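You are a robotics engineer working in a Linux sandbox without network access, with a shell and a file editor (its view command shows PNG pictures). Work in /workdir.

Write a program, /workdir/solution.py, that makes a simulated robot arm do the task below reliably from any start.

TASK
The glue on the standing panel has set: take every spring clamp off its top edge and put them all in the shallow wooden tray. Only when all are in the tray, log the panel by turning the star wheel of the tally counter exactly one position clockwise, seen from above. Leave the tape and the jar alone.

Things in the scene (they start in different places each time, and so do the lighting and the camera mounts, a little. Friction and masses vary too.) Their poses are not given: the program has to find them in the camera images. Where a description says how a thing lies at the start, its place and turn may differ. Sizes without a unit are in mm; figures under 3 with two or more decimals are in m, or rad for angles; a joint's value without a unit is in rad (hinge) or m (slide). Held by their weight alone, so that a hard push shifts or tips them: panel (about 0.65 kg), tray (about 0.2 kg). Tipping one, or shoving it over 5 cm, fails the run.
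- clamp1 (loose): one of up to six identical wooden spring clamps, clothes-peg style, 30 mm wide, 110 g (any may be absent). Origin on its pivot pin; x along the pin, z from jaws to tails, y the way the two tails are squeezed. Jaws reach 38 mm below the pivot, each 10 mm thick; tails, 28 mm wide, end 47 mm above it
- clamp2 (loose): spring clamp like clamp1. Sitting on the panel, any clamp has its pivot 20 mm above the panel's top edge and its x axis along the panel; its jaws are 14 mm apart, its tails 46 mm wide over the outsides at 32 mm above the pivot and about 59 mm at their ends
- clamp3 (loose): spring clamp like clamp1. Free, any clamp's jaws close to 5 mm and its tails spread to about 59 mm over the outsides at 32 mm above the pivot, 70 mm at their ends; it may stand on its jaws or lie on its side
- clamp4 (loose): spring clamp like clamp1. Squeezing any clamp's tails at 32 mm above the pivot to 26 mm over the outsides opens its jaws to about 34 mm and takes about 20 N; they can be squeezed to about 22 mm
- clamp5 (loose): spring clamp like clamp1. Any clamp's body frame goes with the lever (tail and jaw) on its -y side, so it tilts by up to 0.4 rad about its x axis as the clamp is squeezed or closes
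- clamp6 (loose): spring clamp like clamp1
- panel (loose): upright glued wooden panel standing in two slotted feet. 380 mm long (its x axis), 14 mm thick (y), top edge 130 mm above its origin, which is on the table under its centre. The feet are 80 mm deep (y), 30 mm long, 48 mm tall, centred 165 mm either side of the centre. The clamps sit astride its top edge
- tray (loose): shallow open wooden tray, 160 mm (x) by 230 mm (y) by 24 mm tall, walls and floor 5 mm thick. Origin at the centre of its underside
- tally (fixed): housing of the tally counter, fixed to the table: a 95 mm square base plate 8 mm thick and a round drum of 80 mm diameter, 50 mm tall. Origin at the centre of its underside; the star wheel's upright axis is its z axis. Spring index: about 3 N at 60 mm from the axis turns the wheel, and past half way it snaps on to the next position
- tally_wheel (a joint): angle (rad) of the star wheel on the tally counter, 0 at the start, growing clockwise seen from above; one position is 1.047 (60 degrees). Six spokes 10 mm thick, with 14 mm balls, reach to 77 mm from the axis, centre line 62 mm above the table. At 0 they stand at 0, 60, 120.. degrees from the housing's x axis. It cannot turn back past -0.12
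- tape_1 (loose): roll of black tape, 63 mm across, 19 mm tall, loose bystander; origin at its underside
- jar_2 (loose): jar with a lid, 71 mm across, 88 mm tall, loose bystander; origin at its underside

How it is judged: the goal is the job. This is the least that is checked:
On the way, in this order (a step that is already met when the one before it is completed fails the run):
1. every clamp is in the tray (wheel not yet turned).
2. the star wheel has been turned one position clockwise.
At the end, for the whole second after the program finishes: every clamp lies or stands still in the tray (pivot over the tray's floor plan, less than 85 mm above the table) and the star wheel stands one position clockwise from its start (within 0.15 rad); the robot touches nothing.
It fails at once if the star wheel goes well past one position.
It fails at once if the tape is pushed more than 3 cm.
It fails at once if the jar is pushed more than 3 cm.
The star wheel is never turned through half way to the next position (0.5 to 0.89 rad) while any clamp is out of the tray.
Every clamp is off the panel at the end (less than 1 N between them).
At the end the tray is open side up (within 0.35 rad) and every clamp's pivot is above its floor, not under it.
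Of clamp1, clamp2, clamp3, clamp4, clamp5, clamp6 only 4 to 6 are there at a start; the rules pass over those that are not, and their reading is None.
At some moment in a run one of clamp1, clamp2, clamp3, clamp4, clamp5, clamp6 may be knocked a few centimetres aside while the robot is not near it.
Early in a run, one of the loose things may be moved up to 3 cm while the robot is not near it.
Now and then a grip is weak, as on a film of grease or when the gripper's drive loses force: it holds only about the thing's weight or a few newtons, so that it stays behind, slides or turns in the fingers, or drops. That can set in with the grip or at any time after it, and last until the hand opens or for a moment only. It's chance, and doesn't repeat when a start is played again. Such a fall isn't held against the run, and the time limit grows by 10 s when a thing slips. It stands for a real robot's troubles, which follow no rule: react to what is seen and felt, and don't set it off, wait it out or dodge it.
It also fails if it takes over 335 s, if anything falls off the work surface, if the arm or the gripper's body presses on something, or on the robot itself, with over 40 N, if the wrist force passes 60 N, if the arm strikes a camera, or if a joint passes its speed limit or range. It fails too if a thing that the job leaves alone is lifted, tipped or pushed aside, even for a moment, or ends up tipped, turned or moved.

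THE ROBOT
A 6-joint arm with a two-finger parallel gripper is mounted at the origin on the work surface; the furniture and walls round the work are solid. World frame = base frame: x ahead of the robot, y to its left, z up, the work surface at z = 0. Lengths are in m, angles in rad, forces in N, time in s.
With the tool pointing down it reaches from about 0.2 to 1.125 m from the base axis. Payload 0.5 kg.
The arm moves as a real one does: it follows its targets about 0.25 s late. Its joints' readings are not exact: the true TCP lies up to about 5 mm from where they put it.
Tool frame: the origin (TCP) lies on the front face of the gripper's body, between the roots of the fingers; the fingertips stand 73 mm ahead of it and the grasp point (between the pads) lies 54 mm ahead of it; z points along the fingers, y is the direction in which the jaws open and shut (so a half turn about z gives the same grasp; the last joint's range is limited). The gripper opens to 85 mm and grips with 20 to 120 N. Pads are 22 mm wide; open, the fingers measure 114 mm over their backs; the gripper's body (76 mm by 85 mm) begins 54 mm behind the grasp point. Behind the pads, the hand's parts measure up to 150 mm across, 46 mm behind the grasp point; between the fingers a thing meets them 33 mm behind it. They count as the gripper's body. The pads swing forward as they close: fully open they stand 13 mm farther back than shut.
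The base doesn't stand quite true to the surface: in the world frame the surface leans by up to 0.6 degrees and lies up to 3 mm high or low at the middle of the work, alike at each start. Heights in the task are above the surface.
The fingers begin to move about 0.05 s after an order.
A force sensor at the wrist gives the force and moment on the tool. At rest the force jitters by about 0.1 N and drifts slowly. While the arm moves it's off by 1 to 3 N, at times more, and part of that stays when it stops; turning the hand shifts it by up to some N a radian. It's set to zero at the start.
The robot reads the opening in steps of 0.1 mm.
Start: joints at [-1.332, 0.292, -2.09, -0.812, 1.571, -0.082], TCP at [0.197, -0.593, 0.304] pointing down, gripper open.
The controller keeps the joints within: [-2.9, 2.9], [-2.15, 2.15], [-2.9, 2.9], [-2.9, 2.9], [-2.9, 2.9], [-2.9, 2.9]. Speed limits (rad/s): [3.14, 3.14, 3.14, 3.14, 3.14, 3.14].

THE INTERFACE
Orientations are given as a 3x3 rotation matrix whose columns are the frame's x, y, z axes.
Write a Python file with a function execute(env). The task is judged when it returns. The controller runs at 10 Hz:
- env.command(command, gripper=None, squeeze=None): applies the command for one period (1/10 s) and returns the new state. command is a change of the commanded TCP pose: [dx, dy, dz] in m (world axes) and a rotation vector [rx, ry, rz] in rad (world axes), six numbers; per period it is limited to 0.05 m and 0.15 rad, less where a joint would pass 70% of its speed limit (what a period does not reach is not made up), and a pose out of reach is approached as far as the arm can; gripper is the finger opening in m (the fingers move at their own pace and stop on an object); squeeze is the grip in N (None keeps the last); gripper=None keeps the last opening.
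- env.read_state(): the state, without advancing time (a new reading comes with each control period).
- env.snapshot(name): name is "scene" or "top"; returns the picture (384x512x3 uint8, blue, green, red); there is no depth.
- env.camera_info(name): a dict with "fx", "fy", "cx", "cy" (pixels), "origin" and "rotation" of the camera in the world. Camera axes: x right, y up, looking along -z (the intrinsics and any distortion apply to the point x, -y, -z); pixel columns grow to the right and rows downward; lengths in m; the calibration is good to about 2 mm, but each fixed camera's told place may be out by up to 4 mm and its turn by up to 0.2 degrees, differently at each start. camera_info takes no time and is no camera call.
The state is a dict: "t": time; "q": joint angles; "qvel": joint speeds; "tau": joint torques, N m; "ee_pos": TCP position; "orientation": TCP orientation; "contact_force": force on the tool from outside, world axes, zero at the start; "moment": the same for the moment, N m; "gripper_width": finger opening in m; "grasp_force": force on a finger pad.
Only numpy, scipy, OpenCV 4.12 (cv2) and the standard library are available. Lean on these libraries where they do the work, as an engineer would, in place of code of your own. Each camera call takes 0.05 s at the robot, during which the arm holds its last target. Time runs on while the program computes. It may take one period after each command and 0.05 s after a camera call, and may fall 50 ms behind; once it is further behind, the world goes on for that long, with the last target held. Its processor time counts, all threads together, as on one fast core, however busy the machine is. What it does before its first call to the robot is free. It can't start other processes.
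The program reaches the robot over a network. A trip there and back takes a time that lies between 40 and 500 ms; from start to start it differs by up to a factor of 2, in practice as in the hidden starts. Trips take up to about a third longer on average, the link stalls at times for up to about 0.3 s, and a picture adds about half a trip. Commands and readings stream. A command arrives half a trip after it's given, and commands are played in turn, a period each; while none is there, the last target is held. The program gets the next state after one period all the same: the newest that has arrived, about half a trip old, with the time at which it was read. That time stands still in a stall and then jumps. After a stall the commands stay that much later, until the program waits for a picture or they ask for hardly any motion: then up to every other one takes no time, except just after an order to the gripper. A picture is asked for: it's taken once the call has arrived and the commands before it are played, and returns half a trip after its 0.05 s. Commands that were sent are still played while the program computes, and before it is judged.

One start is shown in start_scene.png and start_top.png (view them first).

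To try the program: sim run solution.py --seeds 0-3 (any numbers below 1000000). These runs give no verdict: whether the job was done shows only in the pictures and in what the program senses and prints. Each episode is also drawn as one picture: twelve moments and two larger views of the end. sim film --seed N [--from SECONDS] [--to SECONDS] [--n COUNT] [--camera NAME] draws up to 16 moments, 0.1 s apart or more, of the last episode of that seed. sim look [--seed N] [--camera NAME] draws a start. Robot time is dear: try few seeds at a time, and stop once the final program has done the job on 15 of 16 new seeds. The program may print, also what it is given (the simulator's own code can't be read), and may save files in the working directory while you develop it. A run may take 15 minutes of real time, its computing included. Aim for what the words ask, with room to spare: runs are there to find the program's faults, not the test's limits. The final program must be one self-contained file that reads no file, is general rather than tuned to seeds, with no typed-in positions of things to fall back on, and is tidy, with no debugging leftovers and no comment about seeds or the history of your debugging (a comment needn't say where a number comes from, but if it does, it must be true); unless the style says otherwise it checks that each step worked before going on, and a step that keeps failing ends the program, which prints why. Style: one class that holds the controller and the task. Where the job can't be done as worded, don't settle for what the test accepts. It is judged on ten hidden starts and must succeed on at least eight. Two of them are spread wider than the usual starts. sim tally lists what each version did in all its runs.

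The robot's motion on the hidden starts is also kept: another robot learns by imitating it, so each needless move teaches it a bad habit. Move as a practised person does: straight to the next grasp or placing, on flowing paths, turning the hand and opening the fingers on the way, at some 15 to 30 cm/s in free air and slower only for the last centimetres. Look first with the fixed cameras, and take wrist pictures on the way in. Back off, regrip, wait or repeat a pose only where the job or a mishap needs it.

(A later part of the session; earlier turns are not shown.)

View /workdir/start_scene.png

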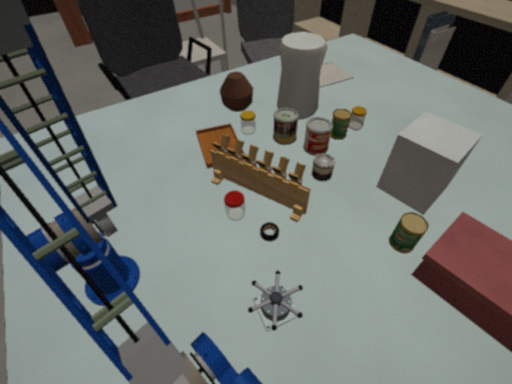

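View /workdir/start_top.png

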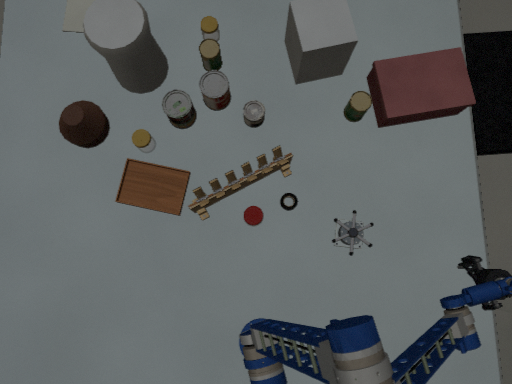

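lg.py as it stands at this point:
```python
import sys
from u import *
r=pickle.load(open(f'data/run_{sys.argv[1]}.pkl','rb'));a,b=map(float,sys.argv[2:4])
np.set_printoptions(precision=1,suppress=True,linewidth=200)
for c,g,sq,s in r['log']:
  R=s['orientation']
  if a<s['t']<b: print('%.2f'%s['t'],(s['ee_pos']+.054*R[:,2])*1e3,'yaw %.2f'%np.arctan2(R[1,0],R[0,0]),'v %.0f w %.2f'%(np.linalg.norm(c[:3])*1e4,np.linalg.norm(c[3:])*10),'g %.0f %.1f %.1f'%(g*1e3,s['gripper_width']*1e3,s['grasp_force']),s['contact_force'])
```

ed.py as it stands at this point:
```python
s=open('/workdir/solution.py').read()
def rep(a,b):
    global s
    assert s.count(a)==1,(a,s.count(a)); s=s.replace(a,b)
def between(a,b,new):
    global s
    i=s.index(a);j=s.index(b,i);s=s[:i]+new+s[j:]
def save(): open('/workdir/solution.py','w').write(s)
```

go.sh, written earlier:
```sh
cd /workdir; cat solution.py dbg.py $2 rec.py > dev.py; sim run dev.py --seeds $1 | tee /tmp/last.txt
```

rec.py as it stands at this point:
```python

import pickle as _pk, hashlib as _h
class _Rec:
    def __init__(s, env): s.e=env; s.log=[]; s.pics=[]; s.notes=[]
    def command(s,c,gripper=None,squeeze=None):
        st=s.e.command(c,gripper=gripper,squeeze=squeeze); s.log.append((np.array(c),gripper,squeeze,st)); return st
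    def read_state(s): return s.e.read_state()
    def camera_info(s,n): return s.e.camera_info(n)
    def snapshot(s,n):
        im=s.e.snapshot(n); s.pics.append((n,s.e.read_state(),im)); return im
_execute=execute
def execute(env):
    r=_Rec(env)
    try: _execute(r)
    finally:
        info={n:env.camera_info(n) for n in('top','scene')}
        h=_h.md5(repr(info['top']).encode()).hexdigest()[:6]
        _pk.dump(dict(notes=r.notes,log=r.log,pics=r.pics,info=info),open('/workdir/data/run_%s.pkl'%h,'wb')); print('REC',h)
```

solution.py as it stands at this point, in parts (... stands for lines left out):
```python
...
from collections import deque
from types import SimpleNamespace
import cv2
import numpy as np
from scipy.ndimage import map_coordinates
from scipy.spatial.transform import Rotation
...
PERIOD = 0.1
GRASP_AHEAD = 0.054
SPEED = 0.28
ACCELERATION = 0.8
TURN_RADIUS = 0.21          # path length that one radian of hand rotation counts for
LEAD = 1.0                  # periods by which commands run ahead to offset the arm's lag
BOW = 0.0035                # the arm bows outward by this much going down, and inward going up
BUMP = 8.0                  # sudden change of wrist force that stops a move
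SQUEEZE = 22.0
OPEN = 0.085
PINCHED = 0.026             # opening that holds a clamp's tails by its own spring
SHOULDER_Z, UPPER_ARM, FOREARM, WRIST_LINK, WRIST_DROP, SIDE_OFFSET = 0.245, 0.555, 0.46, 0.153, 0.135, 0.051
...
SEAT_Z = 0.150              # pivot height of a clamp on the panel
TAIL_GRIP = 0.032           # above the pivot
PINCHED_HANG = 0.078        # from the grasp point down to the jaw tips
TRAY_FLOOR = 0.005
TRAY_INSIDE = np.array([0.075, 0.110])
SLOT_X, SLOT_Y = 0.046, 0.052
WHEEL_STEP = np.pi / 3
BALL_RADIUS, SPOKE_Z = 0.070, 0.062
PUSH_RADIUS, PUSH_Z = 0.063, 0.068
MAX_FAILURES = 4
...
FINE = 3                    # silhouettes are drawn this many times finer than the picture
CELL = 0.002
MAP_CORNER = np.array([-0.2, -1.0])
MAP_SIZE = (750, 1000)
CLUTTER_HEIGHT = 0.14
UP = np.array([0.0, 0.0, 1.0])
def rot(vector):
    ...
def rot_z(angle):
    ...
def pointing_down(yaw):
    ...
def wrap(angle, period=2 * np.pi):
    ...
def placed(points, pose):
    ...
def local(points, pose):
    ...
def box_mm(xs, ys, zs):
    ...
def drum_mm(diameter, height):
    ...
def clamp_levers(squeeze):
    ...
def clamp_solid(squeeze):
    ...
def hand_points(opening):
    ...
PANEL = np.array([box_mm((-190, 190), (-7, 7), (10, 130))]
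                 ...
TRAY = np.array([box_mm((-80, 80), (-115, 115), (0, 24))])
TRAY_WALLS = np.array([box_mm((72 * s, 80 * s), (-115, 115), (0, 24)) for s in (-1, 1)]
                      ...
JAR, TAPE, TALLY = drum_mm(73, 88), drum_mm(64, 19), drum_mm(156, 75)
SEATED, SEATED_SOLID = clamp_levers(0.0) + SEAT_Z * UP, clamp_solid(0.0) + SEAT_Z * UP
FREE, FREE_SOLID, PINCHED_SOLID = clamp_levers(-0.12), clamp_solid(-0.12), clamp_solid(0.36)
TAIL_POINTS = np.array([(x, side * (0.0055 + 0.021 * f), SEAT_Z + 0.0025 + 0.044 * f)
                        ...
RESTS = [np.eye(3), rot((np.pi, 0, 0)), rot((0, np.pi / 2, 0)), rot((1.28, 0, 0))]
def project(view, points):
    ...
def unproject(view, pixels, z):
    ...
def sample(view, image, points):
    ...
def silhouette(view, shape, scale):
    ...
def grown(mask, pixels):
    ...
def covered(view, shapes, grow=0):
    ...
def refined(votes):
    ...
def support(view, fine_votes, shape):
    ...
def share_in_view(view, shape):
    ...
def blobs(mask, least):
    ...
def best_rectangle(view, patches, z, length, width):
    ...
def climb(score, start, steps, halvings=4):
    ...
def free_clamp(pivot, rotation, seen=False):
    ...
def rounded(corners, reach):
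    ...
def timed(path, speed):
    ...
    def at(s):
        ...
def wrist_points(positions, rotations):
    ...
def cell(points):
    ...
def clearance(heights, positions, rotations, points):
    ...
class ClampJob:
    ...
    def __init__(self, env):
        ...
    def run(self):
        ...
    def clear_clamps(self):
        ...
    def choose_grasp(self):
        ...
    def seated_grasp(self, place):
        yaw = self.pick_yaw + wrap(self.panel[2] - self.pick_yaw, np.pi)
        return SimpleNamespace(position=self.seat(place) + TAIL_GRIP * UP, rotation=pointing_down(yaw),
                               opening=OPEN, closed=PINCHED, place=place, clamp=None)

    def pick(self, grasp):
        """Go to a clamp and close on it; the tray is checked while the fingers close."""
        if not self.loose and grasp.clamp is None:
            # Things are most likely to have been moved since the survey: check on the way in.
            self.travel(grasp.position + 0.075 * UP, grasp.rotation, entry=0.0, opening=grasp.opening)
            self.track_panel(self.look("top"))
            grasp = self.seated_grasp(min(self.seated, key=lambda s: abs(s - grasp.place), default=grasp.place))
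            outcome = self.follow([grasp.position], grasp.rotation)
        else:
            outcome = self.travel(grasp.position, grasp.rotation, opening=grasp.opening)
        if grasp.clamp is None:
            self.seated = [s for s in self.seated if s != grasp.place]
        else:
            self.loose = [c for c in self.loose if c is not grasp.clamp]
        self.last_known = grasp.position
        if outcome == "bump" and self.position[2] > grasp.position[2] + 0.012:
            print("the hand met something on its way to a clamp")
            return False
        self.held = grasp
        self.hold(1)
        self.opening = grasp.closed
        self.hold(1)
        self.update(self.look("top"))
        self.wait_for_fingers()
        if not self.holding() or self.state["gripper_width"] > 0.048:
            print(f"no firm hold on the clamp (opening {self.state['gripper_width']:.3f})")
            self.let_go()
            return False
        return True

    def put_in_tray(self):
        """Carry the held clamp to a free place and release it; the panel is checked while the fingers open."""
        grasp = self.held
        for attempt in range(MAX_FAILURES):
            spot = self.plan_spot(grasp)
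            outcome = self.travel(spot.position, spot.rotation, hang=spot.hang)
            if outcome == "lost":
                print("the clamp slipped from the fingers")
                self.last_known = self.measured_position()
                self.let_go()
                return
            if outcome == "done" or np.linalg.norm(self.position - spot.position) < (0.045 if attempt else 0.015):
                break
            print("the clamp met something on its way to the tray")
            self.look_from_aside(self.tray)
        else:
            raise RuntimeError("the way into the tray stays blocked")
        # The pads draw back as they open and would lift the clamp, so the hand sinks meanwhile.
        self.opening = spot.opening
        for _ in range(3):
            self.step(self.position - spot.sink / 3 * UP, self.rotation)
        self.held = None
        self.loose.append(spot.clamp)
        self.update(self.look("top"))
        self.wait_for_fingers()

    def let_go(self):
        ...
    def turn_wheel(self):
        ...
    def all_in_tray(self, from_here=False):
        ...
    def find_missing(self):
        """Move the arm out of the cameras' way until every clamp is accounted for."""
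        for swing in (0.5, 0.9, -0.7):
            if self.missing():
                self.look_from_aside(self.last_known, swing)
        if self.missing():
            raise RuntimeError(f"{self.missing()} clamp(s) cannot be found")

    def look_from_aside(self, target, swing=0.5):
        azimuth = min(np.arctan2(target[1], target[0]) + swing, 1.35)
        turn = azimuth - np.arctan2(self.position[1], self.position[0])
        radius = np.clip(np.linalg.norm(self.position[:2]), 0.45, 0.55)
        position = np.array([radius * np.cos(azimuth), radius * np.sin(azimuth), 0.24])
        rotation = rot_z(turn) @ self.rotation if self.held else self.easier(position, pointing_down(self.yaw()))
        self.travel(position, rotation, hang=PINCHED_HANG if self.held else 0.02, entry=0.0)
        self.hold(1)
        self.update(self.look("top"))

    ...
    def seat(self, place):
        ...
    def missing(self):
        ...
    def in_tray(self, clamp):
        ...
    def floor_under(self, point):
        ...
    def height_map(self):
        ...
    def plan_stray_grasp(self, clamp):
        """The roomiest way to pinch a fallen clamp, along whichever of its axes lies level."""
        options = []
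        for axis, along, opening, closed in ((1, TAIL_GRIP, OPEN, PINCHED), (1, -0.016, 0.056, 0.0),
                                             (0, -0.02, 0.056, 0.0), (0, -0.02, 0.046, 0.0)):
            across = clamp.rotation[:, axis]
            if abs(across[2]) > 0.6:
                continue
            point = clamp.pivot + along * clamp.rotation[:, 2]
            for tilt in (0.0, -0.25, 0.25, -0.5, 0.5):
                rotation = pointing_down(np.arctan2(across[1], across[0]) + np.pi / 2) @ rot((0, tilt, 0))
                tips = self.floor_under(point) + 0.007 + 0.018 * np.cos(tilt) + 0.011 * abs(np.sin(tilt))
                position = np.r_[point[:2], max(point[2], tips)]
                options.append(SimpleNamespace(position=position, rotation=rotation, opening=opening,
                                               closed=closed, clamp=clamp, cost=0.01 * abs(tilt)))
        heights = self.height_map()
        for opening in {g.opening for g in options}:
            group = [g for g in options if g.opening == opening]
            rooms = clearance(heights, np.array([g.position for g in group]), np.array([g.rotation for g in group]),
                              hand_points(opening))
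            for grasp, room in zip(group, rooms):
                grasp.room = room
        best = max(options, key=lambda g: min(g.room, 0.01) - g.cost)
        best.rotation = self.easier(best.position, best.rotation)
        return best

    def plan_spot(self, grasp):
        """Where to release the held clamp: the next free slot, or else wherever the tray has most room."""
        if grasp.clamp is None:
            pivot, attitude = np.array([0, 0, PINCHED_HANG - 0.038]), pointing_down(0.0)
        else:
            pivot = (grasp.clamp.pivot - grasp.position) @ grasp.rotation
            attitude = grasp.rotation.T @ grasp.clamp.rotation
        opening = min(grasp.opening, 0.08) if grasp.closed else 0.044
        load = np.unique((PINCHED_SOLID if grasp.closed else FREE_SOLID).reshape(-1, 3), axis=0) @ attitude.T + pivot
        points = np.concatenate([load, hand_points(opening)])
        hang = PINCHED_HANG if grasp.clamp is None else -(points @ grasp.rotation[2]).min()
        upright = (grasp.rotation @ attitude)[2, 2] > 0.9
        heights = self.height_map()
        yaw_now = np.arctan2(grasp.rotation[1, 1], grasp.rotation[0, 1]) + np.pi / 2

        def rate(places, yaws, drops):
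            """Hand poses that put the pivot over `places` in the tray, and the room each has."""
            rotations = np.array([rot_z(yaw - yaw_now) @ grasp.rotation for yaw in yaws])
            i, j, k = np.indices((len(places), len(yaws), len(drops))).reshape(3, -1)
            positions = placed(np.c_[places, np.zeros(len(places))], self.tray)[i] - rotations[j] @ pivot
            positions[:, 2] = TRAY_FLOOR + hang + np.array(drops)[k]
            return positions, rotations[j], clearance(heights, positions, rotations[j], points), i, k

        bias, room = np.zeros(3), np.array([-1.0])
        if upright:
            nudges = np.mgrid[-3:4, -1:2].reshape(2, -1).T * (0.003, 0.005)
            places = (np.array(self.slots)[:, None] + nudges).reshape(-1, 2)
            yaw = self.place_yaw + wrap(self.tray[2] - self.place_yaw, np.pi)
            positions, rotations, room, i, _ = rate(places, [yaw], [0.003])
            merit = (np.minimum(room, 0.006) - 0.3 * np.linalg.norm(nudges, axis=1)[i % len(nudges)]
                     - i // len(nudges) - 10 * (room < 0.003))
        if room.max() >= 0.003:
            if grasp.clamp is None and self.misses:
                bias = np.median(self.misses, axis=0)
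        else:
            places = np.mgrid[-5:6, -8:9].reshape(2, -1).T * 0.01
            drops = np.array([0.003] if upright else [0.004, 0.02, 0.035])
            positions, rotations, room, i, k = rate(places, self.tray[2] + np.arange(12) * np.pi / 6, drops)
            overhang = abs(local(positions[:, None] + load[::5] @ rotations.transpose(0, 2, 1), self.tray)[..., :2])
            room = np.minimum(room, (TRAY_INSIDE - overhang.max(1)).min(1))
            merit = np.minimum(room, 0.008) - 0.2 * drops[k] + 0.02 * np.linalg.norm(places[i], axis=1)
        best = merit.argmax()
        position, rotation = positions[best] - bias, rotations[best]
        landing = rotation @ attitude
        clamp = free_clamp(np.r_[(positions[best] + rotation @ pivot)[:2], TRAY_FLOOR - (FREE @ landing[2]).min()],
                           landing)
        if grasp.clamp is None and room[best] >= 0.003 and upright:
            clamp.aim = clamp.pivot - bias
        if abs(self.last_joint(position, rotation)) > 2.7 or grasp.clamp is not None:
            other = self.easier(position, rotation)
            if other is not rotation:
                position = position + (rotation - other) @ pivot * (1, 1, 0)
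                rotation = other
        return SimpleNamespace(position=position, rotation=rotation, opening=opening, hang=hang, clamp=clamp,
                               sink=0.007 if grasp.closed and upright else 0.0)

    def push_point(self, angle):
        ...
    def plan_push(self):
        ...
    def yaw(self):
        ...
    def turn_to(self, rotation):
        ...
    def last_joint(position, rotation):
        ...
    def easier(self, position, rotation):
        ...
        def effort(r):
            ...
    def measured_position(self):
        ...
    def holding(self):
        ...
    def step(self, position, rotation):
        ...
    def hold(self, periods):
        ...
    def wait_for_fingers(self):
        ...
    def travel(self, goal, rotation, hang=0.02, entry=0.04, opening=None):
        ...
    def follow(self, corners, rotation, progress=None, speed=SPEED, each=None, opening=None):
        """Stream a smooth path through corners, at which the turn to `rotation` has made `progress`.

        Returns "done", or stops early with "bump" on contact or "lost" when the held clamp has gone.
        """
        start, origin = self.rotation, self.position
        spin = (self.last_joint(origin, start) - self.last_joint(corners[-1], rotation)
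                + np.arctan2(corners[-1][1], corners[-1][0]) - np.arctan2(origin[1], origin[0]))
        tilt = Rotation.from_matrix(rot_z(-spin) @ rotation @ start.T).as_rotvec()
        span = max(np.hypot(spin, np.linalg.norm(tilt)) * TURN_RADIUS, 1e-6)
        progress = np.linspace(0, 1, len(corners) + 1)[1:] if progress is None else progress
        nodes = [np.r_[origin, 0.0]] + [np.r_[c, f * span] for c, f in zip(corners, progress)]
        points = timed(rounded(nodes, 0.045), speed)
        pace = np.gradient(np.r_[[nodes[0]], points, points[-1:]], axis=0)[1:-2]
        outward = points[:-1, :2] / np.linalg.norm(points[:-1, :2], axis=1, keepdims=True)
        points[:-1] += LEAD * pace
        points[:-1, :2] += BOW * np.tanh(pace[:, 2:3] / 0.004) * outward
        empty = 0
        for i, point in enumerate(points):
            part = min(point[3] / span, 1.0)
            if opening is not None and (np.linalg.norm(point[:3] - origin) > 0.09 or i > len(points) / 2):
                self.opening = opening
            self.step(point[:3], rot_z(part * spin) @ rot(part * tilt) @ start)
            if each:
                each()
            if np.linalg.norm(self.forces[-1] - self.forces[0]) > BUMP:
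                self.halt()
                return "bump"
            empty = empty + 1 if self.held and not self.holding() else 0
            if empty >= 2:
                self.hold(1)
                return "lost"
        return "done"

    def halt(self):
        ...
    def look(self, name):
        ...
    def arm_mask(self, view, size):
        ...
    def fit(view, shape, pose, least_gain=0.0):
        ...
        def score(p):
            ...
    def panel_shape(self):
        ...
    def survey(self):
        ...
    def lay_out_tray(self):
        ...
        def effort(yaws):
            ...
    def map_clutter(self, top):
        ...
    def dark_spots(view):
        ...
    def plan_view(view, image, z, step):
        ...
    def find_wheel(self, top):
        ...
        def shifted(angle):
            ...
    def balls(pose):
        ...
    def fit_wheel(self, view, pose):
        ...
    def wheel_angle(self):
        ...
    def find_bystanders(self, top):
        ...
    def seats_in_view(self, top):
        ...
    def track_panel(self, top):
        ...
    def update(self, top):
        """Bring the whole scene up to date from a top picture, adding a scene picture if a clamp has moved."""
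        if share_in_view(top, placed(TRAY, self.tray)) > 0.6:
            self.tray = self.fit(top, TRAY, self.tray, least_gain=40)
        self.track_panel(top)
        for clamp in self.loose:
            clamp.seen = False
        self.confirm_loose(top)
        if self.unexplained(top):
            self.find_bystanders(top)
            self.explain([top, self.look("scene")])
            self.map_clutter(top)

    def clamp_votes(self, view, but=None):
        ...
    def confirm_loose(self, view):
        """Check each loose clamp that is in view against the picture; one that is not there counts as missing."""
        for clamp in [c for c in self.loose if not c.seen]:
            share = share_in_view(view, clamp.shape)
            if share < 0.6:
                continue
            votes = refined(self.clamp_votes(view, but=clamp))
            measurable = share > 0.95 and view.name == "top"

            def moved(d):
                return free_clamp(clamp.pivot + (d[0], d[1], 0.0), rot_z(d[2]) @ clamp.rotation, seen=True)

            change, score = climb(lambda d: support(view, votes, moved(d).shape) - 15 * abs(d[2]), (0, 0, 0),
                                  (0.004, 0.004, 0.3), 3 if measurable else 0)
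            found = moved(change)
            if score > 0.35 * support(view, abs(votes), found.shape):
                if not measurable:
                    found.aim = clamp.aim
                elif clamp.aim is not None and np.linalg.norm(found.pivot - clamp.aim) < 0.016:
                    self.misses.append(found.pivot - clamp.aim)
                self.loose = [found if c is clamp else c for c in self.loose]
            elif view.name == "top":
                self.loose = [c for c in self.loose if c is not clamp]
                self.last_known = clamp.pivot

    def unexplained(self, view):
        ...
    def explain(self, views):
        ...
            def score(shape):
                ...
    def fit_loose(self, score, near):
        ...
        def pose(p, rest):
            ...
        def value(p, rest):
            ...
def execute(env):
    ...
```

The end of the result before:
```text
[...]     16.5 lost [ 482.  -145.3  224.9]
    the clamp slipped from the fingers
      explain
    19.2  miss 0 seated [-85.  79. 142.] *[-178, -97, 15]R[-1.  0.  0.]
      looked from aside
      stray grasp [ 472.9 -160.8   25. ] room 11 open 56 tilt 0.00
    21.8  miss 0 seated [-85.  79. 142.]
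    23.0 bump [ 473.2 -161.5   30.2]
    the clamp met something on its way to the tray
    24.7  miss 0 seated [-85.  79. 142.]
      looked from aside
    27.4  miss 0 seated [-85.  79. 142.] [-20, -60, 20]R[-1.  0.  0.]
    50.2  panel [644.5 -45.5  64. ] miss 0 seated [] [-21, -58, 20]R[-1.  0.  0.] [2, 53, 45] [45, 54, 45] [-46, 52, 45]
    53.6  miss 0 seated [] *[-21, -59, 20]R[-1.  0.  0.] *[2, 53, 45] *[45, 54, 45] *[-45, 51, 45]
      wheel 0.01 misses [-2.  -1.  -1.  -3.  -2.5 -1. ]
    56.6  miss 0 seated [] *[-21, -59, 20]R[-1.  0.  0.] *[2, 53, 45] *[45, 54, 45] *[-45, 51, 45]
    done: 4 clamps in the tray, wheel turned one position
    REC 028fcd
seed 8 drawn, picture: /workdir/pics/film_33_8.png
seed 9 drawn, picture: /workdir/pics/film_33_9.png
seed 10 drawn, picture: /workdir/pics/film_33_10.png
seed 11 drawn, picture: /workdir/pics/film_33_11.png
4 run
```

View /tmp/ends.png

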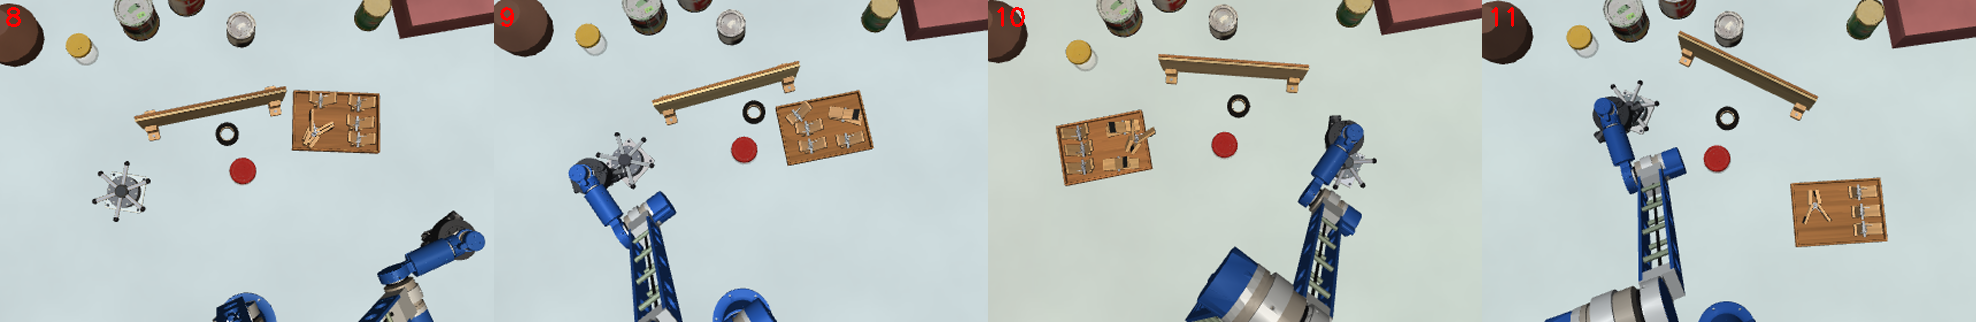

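```bash
cd /workdir; sim film --seed 10 --from 58 --to 65.5 --n 16 --camera scene; sim film --seed 11 --from 0.5 --to 8 --n 16 --camera top; python3 lg.py 20d208 58.5 64.5 | awk 'NR%2'; python3 lg.py 028fcd 12.2 14
```

View /workdir/pics/part_2_10.png

View /workdir/pics/part_3_11.png

```text
picture: /workdir/pics/part_2_10.png
picture: /workdir/pics/part_3_11.png
58.58 [ 534.5 -121.3   78.8] yaw 0.38 v 54 w 0.00 g 85 84.9 0.0 [ 1.2 -2.  -0.7]
58.77 [ 535.3 -124.9   54.1] yaw 0.38 v 28 w 0.00 g 85 84.9 0.0 [ 1.1 -1.4  0.1]
58.98 [ 536.  -125.8   38. ] yaw 0.37 v 0 w 0.00 g 85 84.9 0.0 [ 0.4 -1.4  0. ]
59.41 [ 540.1 -127.9   31.4] yaw 0.38 v 0 w 0.00 g 26 49.9 11.3 [-5.  -1.9 20.4]
59.61 [ 541.9 -128.7   32.7] yaw 0.38 v 0 w 0.00 g 26 26.5 16.5 [-5.8 -2.3 28.6]
60.08 [ 541.9 -128.7   32.7] yaw 0.38 v 60 w 0.00 g 26 26.3 16.4 [-5.3 -2.1 27.8]
60.28 [ 541.9 -128.7   33. ] yaw 0.37 v 0 w 0.00 g 26 26.3 14.7 [ 1.9 -2.   4.5]
60.48 [ 541.7 -128.6   33.1] yaw 0.37 v 0 w 0.00 g 26 26.3 14.3 [ 2.  -1.5  1.7]
60.68 [ 541.7 -128.5   34.6] yaw 0.37 v 0 w 0.00 g 26 26.3 14.3 [ 1.1 -0.6 -0.3]
60.88 [ 542.  -128.8   36.3] yaw 0.37 v 200 w 0.00 g 26 26.3 14.2 [ 0.7 -1.  -1.4]
61.08 [ 542.6 -129.5   50.4] yaw 0.37 v 305 w 0.00 g 26 26.3 14.2 [-1.  -1.1 -1.3]
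61.28 [ 543.7 -130.    89.9] yaw 0.37 v 277 w 0.00 g 26 26.3 14.2 [ 0.3 -0.7 -1.2]
61.48 [ 544.9 -130.4  142.8] yaw 0.37 v 180 w 0.09 g 26 26.3 14.2 [ 0.4 -1.7 -2.4]
61.68 [ 544.8 -130.4  194.3] yaw 0.37 v 180 w 0.35 g 26 26.3 14.2 [ 0.8 -2.1 -1.8]
61.88 [ 538.6 -119.6  228.1] yaw 0.40 v 288 w 0.56 g 26 26.3 14.2 [ 1.7 -2.  -0.7]
62.08 [522.7 -85.3 240.2] yaw 0.47 v 250 w 0.50 g 26 26.3 14.2 [ 1.7 -2.1 -0.6]
62.28 [499.1 -38.9 240.5] yaw 0.57 v 250 w 0.50 g 26 26.3 14.2 [ 1.5 -1.3 -1.6]
62.48 [476.    7.4 240.1] yaw 0.67 v 250 w 0.50 g 26 26.3 14.2 [ 1.7 -1.3 -0.8]
62.67 [454.6  51.6 240.4] yaw 0.76 v 251 w 0.50 g 26 26.3 14.2 [ 1.7 -0.5 -1.6]
62.88 [431.3  99.8 240.5] yaw 0.87 v 251 w 0.50 g 26 26.3 14.2 [ 1.9 -0.7 -1.7]
63.08 [408.9 146.2 240.7] yaw 0.97 v 251 w 0.50 g 26 26.3 14.2 [ 0.9 -2.3 -1.5]
63.27 [387.5 190.4 240.9] yaw 1.07 v 252 w 0.50 g 26 26.3 14.2 [ 0.9 -0.1 -1.2]
63.48 [361.5 237.2 241.6] yaw 1.17 v 252 w 0.50 g 26 26.3 14.2 [ 2.9 -1.3 -1.8]
63.68 [337.8 282.  242.7] yaw 1.27 v 253 w 0.50 g 26 26.3 14.2 [ 2.1 -0.4 -0.8]
63.88 [315.8 327.6 243.4] yaw 1.37 v 253 w 0.50 g 26 26.3 14.2 [ 1.3 -0.3 -1.3]
64.08 [294.3 373.8 244.8] yaw 1.48 v 237 w 0.47 g 26 26.3 14.2 [ 2.6 -1.  -0.8]
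64.28 [272.3 418.9 245.1] yaw 1.57 v 103 w 0.20 g 26 26.3 14.2 [ 1.9 -0.1 -1.8]
64.48 [254.1 455.3 245.4] yaw 1.65 v 51 w 0.10 g 26 26.3 14.2 [ 1.8 -0.1 -1.5]
12.26 [ 472.6 -214.1   48.2] yaw 0.99 v 28 w 0.00 g 56 56.1 0.0 [1.3 1.3 0.1]
12.36 [ 472.  -214.9   39.8] yaw 1.00 v 26 w 0.00 g 56 56.1 0.0 [0.8 1.6 0.4]
12.46 [ 471.5 -215.6   33.5] yaw 1.00 v 0 w 0.00 g 56 56.1 0.0 [ 0.9  1.9 -0. ]
12.56 [ 471.8 -216.4   29.8] yaw 1.00 v 0 w 0.00 g 0 56.1 0.0 [1.  1.5 0. ]
12.84 [ 473.3 -217.8   27.4] yaw 1.00 v 0 w 0.00 g 0 32.5 21.6 [0.2 2.1 4.6]
12.94 [ 473.3 -217.8   27.4] yaw 1.00 v 0 w 0.00 g 0 32.5 21.5 [0.1 2.  4.2]
13.32 [ 473.3 -217.8   27.3] yaw 1.00 v 137 w 0.02 g 0 32.5 22.0 [-1.2  3.2  9.9]
13.42 [ 473.3 -217.8   27.3] yaw 1.00 v 84 w 0.00 g 0 32.5 21.9 [-1.4  3.4  9.4]
13.52 [ 473.5 -217.9   27.4] yaw 1.00 v 0 w 0.00 g 0 32.5 21.6 [1.3 1.1 2.3]
13.62 [ 473.4 -217.8   27.5] yaw 1.00 v 0 w 0.00 g 0 32.5 21.7 [1.2 1.4 0.5]
13.72 [ 473.2 -217.7   27.8] yaw 1.00 v 0 w 0.00 g 0 32.5 21.9 [ 1.   1.4 -1. ]
13.82 [ 473.5 -218.1   28.9] yaw 1.00 v 0 w 0.00 g 0 32.5 21.9 [ 0.6  1.6 -0.9]
13.92 [ 473.8 -218.6   30.1] yaw 1.00 v 0 w 0.00 g 0 32.5 21.9 [ 1.2  1.7 -1. ]
```

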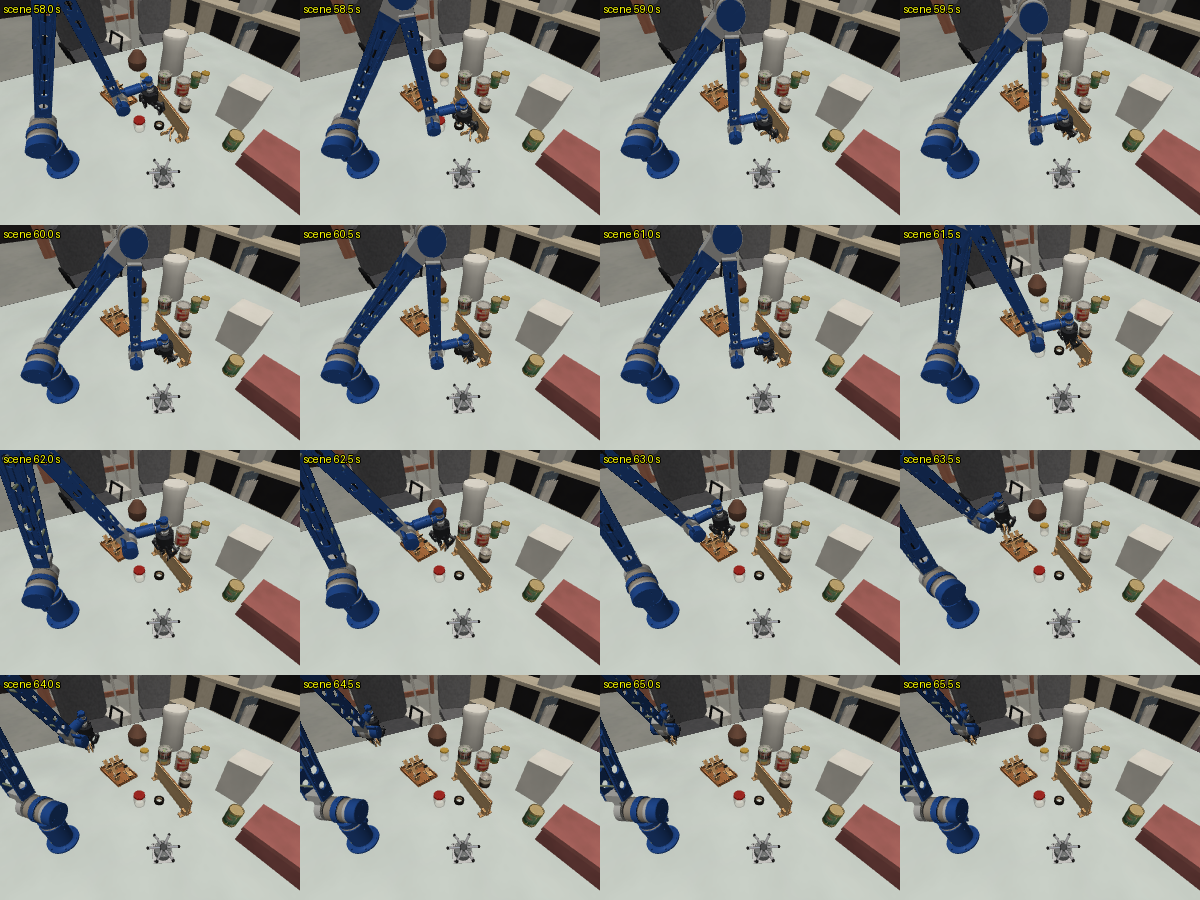

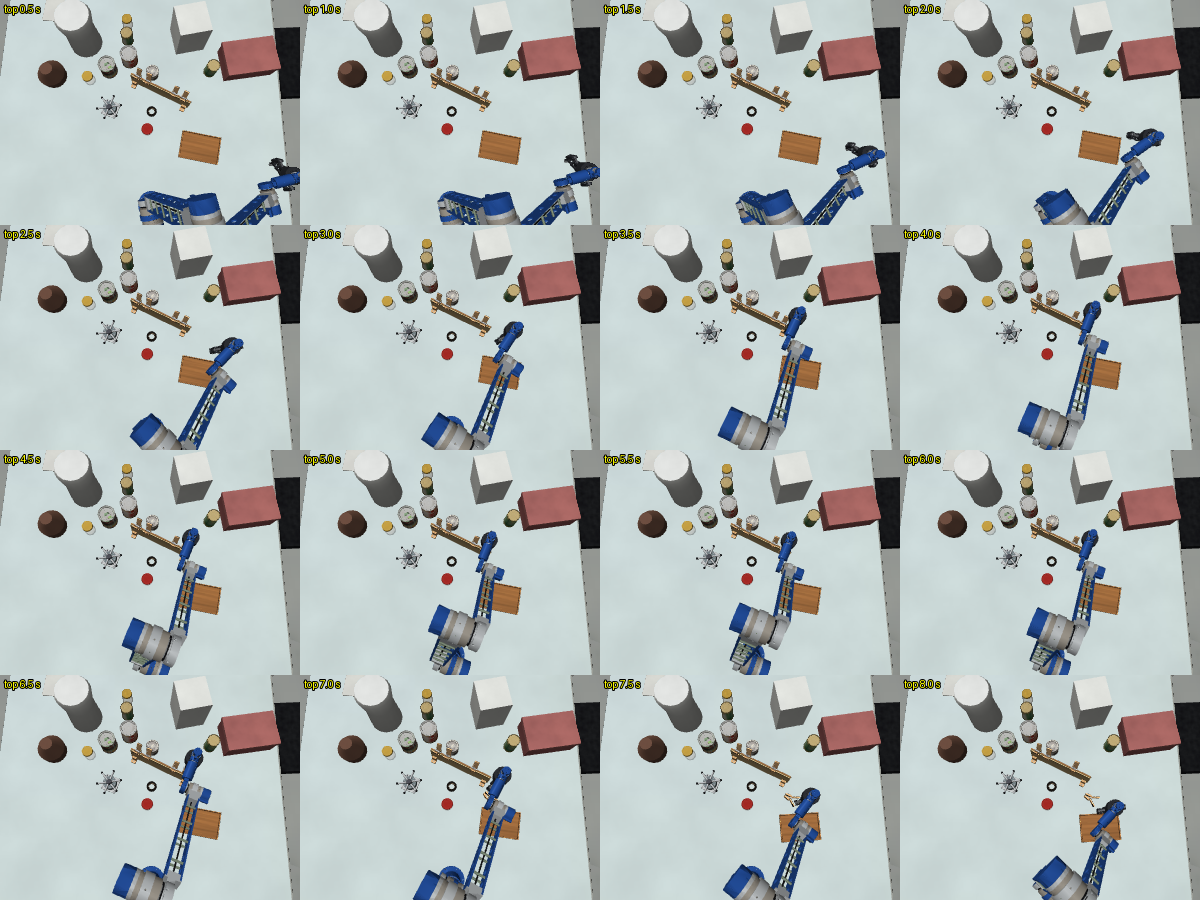

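```bash
cd /workdir; python3 - <<'E'
from ed import *
rep("""            if np.linalg.norm(self.forces[-1] - self.forces[0]) > BUMP:
""","""            change = self.forces[-1] - self.forces[0]
            if np.linalg.norm([change[0], change[1], max(change[2], 0.0)]) > BUMP:
""")
between("        self.held = grasp\n","    def put_in_tray",'''        self.hold(1)
        for _ in range(2):
            self.held, self.opening = grasp, grasp.closed
            self.hold(1)
            # The pads swing forward as they close and would press a fallen clamp into the table.
            for rise in grasp.rises:
                self.step(self.position + rise * UP, self.rotation)
            self.update(self.look("top"))
            self.wait_for_fingers()
            too_wide = self.state["gripper_width"] > 0.048
            if self.holding() and not too_wide:
                return True
            print(f"no firm hold on the clamp (opening {self.state['gripper_width']:.3f})")
            self.let_go()
            if not too_wide or grasp.rises:
                break
        return False

''')
rep("place=place, clamp=None)","rises=(), place=place, clamp=None)")
rep("""opening=opening,
                                               closed=closed, clamp=clamp, cost=0.01 * abs(tilt)))""","""opening=opening, closed=closed,
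                                               rises=(0.003, 0.003) if closed else (0.002,), clamp=clamp,
                                               cost=0.01 * abs(tilt)))""")
rep("tips = self.floor_under(point) + 0.007 + 0.018 *","tips = self.floor_under(point) + 0.007 + (0.013 if closed else 0.016) *")
rep("""                self.let_go()
                return
""","""                self.let_go()
                self.update(self.look("top"))
                return
""")
rep("(0.045 if attempt else 0.015)","(0.045 if attempt else 0.025)")
between("        for swing in (0.5, 0.9, -0.7):","    def look_from_aside",'''        for swing in (0.35, 0.7, -0.7, 1.1):
            if self.missing():
                self.look_from_aside(self.last_known, swing)
            if self.missing() and swing != 0.35 and self.buried():
                print("a clamp is hidden among the others in the tray")
        if self.missing():
            raise RuntimeError(f"{self.missing()} clamp(s) cannot be found")

''')
rep("""            if self.missing() and swing != 0.35 and self.buried():
                print("a clamp is hidden among the others in the tray")
""","")
rep("""            if score > 0.35 * support(view, abs(votes), found.shape):
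""","""            window, mask = silhouette(view, clamp.shape, 1)
            heaped = covered(view, [c.shape for c in self.loose if c is not clamp])[window][mask > 0].mean() > 0.3
            if score > (-0.3 if heaped else 0.35) * support(view, abs(votes), found.shape):
""")
between("            overhang = abs(","        best = merit.argmax()",'''            outline = local(positions[:, None] + load[::4] @ rotations.transpose(0, 2, 1), self.tray)[..., :2]
            room = np.minimum(room, (TRAY_INSIDE - abs(outline).max(1)).min(1))
            blocked = sum(np.all(abs(outline - slot) < (0.02, 0.03), axis=2).any(1) for slot in self.slots)
            merit = (np.minimum(room, 0.005) - 0.2 * drops[k] - 0.002 * blocked
                     + 0.04 * np.linalg.norm(outline.mean(1), axis=1))
''')
rep("share_in_view(top, placed(TRAY, self.tray)) > 0.6","share_in_view(top, placed(TRAY, self.tray)) > 0.25")
save()
E
sed -i "s/h=_h.md5(repr(info\['top'\]).encode())/h=_h.md5(info['top']['origin'].tobytes())/" rec.py
(echo; echo '_WHEN=[1,2,3,4,5];_N=3'; cat drop.py) > d2.py; bash go.sh 12-15 d2.py
```

View /tmp/ends.png

```text
seed 12: ran (61.61 s, 1.71 s of it while the program computed)
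  peaks (forces smoothed over 0.04 s; joint_speed as a share of its limit): {'wrist_N': 22.31, 'joint_speed': 0.26}
  printed:
    0.3  panel [584.9 144.4 105. ] tray [371.1 363.2 168.8] miss 0 seated [-143.  -82.  -25.   31.   81.]
    FORCED DROP carry 0 step 1
    7.4 lost [488.3 297.  257.6]
    the clamp slipped from the fingers
      explain
    8.4  miss 0 seated [-143.  -82.  -25.   30.   81.]
    FORCED DROP carry 2 step 5
    19.9 lost [430.7 321.6 244.5]
    the clamp slipped from the fingers
      explain
    20.9  miss 0 seated [-143.  -82.  -26.] [4, -51, 45] *[-161, 144, 15]R[-1.  0.  0.]
      stray grasp [490.6 160.4  20. ] room 4 open 85 tilt 0.00
    23.9  miss 0 seated [-143.  -82.  -26.] [4, -51, 45]
    FORCED DROP carry 3 step 4
    25.1 bump [492.4 159.5  28.1]
    the clamp met something on its way to the tray
    28.3  miss 0 seated [-143.  -82.  -26.] *[4, -51, 45]
      looked from aside
    31.3  miss 0 seated [-143.  -82.  -25.] [4, -51, 45] [10, 60, 20]R[-1.  0.  0.]
      explain
    34.5  miss 0 seated [-143.  -82.] *[4, -51, 45] *[14, 65, 20]R[-1.  0.  0.]
    57.2  miss 0 seated [] *[4, -51, 45] *[13, 65, 20]R[-1.  0.  0.] *[50, -51, 45] *[-45, -52, 45] *[51, 49, 45]
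      wheel 0.01 misses [-4.   0.  -5.  -1.  -4.5 -0.5 -6.5 -2.5]
    60.2  miss 0 seated [] *[4, -51, 45] *[13, 64, 20]R[-1.  0.  0.] *[50, -50, 45] *[-46, -52, 45] *[51, 49, 45]
    done: 5 clamps in the tray, wheel turned one position
    REC 85bd1b
seed 13: ran (48.26 s, 2.08 s of it while the program computed)
  peaks (forces smoothed over 0.04 s; joint_speed as a share of its limit): {'wrist_N': 8.75, 'joint_speed': 0.24}
  printed:
    0.3  panel [649.7 -83.   68.8] tray [451.9 394.4 165.8] miss 0 seated [-88.  31.  81. 140.]
    FORCED DROP carry 0 step 2
    7.3 lost [625.2 167.6 262.4]
    the clamp slipped from the fingers
      explain
    8.4  miss 0 seated [-88.  31.  81.] *[-404, 242, 23]R[0.  1.  0.3]
      stray grasp [769.7  48.5  25.2] room -25 open 46 tilt 0.25
    10.7  miss 0 seated [-88.  31.] [-404, 242, 23]R[0.  1.  0.3]
    FORCED DROP carry 1 step 2
    12.4 lost [612.8 124.2 264.5]
    the clamp slipped from the fingers
      explain
    13.5  miss 0 seated [-88.  31.] *[-404, 242, 23]R[0.  1.  0.3] *[-487, 377, 23]R[0.  1.  0.3]
      stray grasp [769.7  48.5  23. ] room -28 open 46 tilt 0.00
      stray grasp [ 847.  -101.8   26.3] room -8 open 56 tilt 0.50
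    15.7  miss 0 seated [-88.] *[-404, 242, 23]R[0.  1.  0.3] [-487, 377, 23]R[0.  1.  0.3]
      stray grasp [769.7  48.5  23. ] room -28 open 46 tilt 0.00
      stray grasp [ 848.  -101.8   25.2] room 9 open 56 tilt 0.25
    24.3  miss 0 seated [-88.] *[-404, 242, 23]R[0.  1.  0.3] *[-1, -50, 45]
    FORCED DROP carry 3 step 4
    26.6 lost [670.5  94.2 188.4]
    the clamp slipped from the fingers
      explain
    27.6  miss 0 seated [-88.] [-404, 242, 23]R[0.  1.  0.3] *[-1, -50, 45] *[-492, 370, 23]R[0.  1.  0.3]
      stray grasp [769.7  48.5  23. ] room -28 open 46 tilt 0.00
      stray grasp [854.1 -95.4  25.2] room 9 open 56 tilt 0.25
    30.9  miss 0 seated [-88.] *[-404, 242, 23]R[0.  1.  0.3] *[-1, -50, 45]
    36.5 bump [442.8 350.9  57.5]
    37.0  miss 0 seated [-88.] *[-404, 242, 23]R[0.  1.  0.3] *[-1, -50, 45] [0, 60, 28]R[-0.   1.   0.3]
      stray grasp [769.7  48.5  23. ] room -28 open 46 tilt 0.00
    42.0  miss 0 seated [] *[-404, 242, 23]R[0.  1.  0.3] *[-1, -50, 45] *[-4, 67, 28]R[-0.   1.   0.3]
      stray grasp [769.7  48.5  23. ] room -28 open 46 tilt 0.00
    stopped: a fallen clamp lies where the hand cannot reach it
    REC b18039
seed 14: ran (25.65 s, 0.35 s of it while the program computed)
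  peaks (forces smoothed over 0.04 s; joint_speed as a share of its limit): {'wrist_N': 2.81, 'joint_speed': 0.35}
  printed:
    0.3  panel [615.3 -16.3 103.3] tray [ 502.2 -331.   186.3] miss 0 seated [-84. -26.  23.  79. 141.]
    FORCED DROP carry 0 step 1
    6.4 lost [ 590.  -189.9  258.3]
    the clamp slipped from the fingers
      explain
    7.3  miss 0 seated [-85. -26.  23.  79. 141.]
    FORCED DROP carry 1 step 3
    11.8 lost [ 575.2 -223.7  236.2]
    the clamp slipped from the fingers
    12.6  miss 1 seated [-25.  19.  79. 141.]
      looked from aside
      looked from aside
      looked from aside
      looked from aside
    stopped: 1 clamp(s) cannot be found
    REC abe744
seed 15: ran (54.09 s, 1.27 s of it while the program computed)
  peaks (forces smoothed over 0.04 s; joint_speed as a share of its limit): {'wrist_N': 3.37, 'joint_speed': 0.35}
  printed:
    0.3  panel [632.6 121.3 103.9] tray [ 422.5 -218.8  175.5] miss 0 seated [-138.  -87.  -26.   29.]
    FORCED DROP carry 0 step 4
    7.2 lost [ 545.2 -134.   230.7]
    the clamp slipped from the fingers
      explain
    8.2  miss 0 seated [-87. -26.  29.] *[-301, -213, 45]R[ 0.  0. -1.]
      stray grasp [738.8 -30.1  60.9] room -2 open 56 tilt 0.00
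    10.5  miss 0 seated [-26.  29.] *[-301, -213, 45]R[ 0.  0. -1.]
      stray grasp [738.8 -30.1  60.9] room -2 open 56 tilt 0.00
      stray grasp [738.8 -30.1  60.9] room -2 open 56 tilt 0.00
    FORCED DROP carry 3 step 1
    27.5 lost [551.  -51.2 227.7]
    the clamp slipped from the fingers
      explain
    28.5  miss 0 seated [29.] *[-301, -213, 45]R[ 0.  0. -1.] *[7, 48, 45] *[49, 53, 45]
      stray grasp [738.8 -30.1  60.9] room -2 open 56 tilt 0.00
    FORCED DROP carry 4 step 1
    32.5 lost [551.  -51.1 227.7]
    the clamp slipped from the fingers
      explain
    33.6  miss 0 seated [29.] *[-301, -213, 45]R[ 0.  0. -1.] *[7, 48, 45] *[49, 53, 45]
      stray grasp [738.8 -30.1  60.9] room -2 open 56 tilt 0.00
      stray grasp [738.8 -30.1  60.9] room -2 open 56 tilt 0.00
    43.3  miss 0 seated [] *[0, 49, 45] *[38, 55, 45] *[-49, 54, 45]
    47.1  miss 0 seated [] *[0, 49, 45] [38, 55, 45] *[-49, 54, 45] [50, -60, 50]R[ 0.  0. -1.]
    49.8  miss 0 seated [] *[0, 49, 45] *[38, 55, 45] *[-49, 54, 45] *[50, -66, 50]R[ 0.  0. -1.]
      wheel -0.01 misses [-7.   5.  -7.   4.  -4.   2.5]
    52.8  miss 0 seated [] *[0, 49, 45] *[38, 55, 45] *[-49, 54, 45] *[50, -66, 50]R[ 0.  0. -1.]
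    done: 4 clamps in the tray, wheel turned one position
    REC 29ab99
seed 12 drawn, picture: /workdir/pics/film_37_12.png
seed 13 drawn, picture: /workdir/pics/film_37_13.png
seed 14 drawn, picture: /workdir/pics/film_37_14.png
seed 15 drawn, picture: /workdir/pics/film_37_15.png
4 run
```

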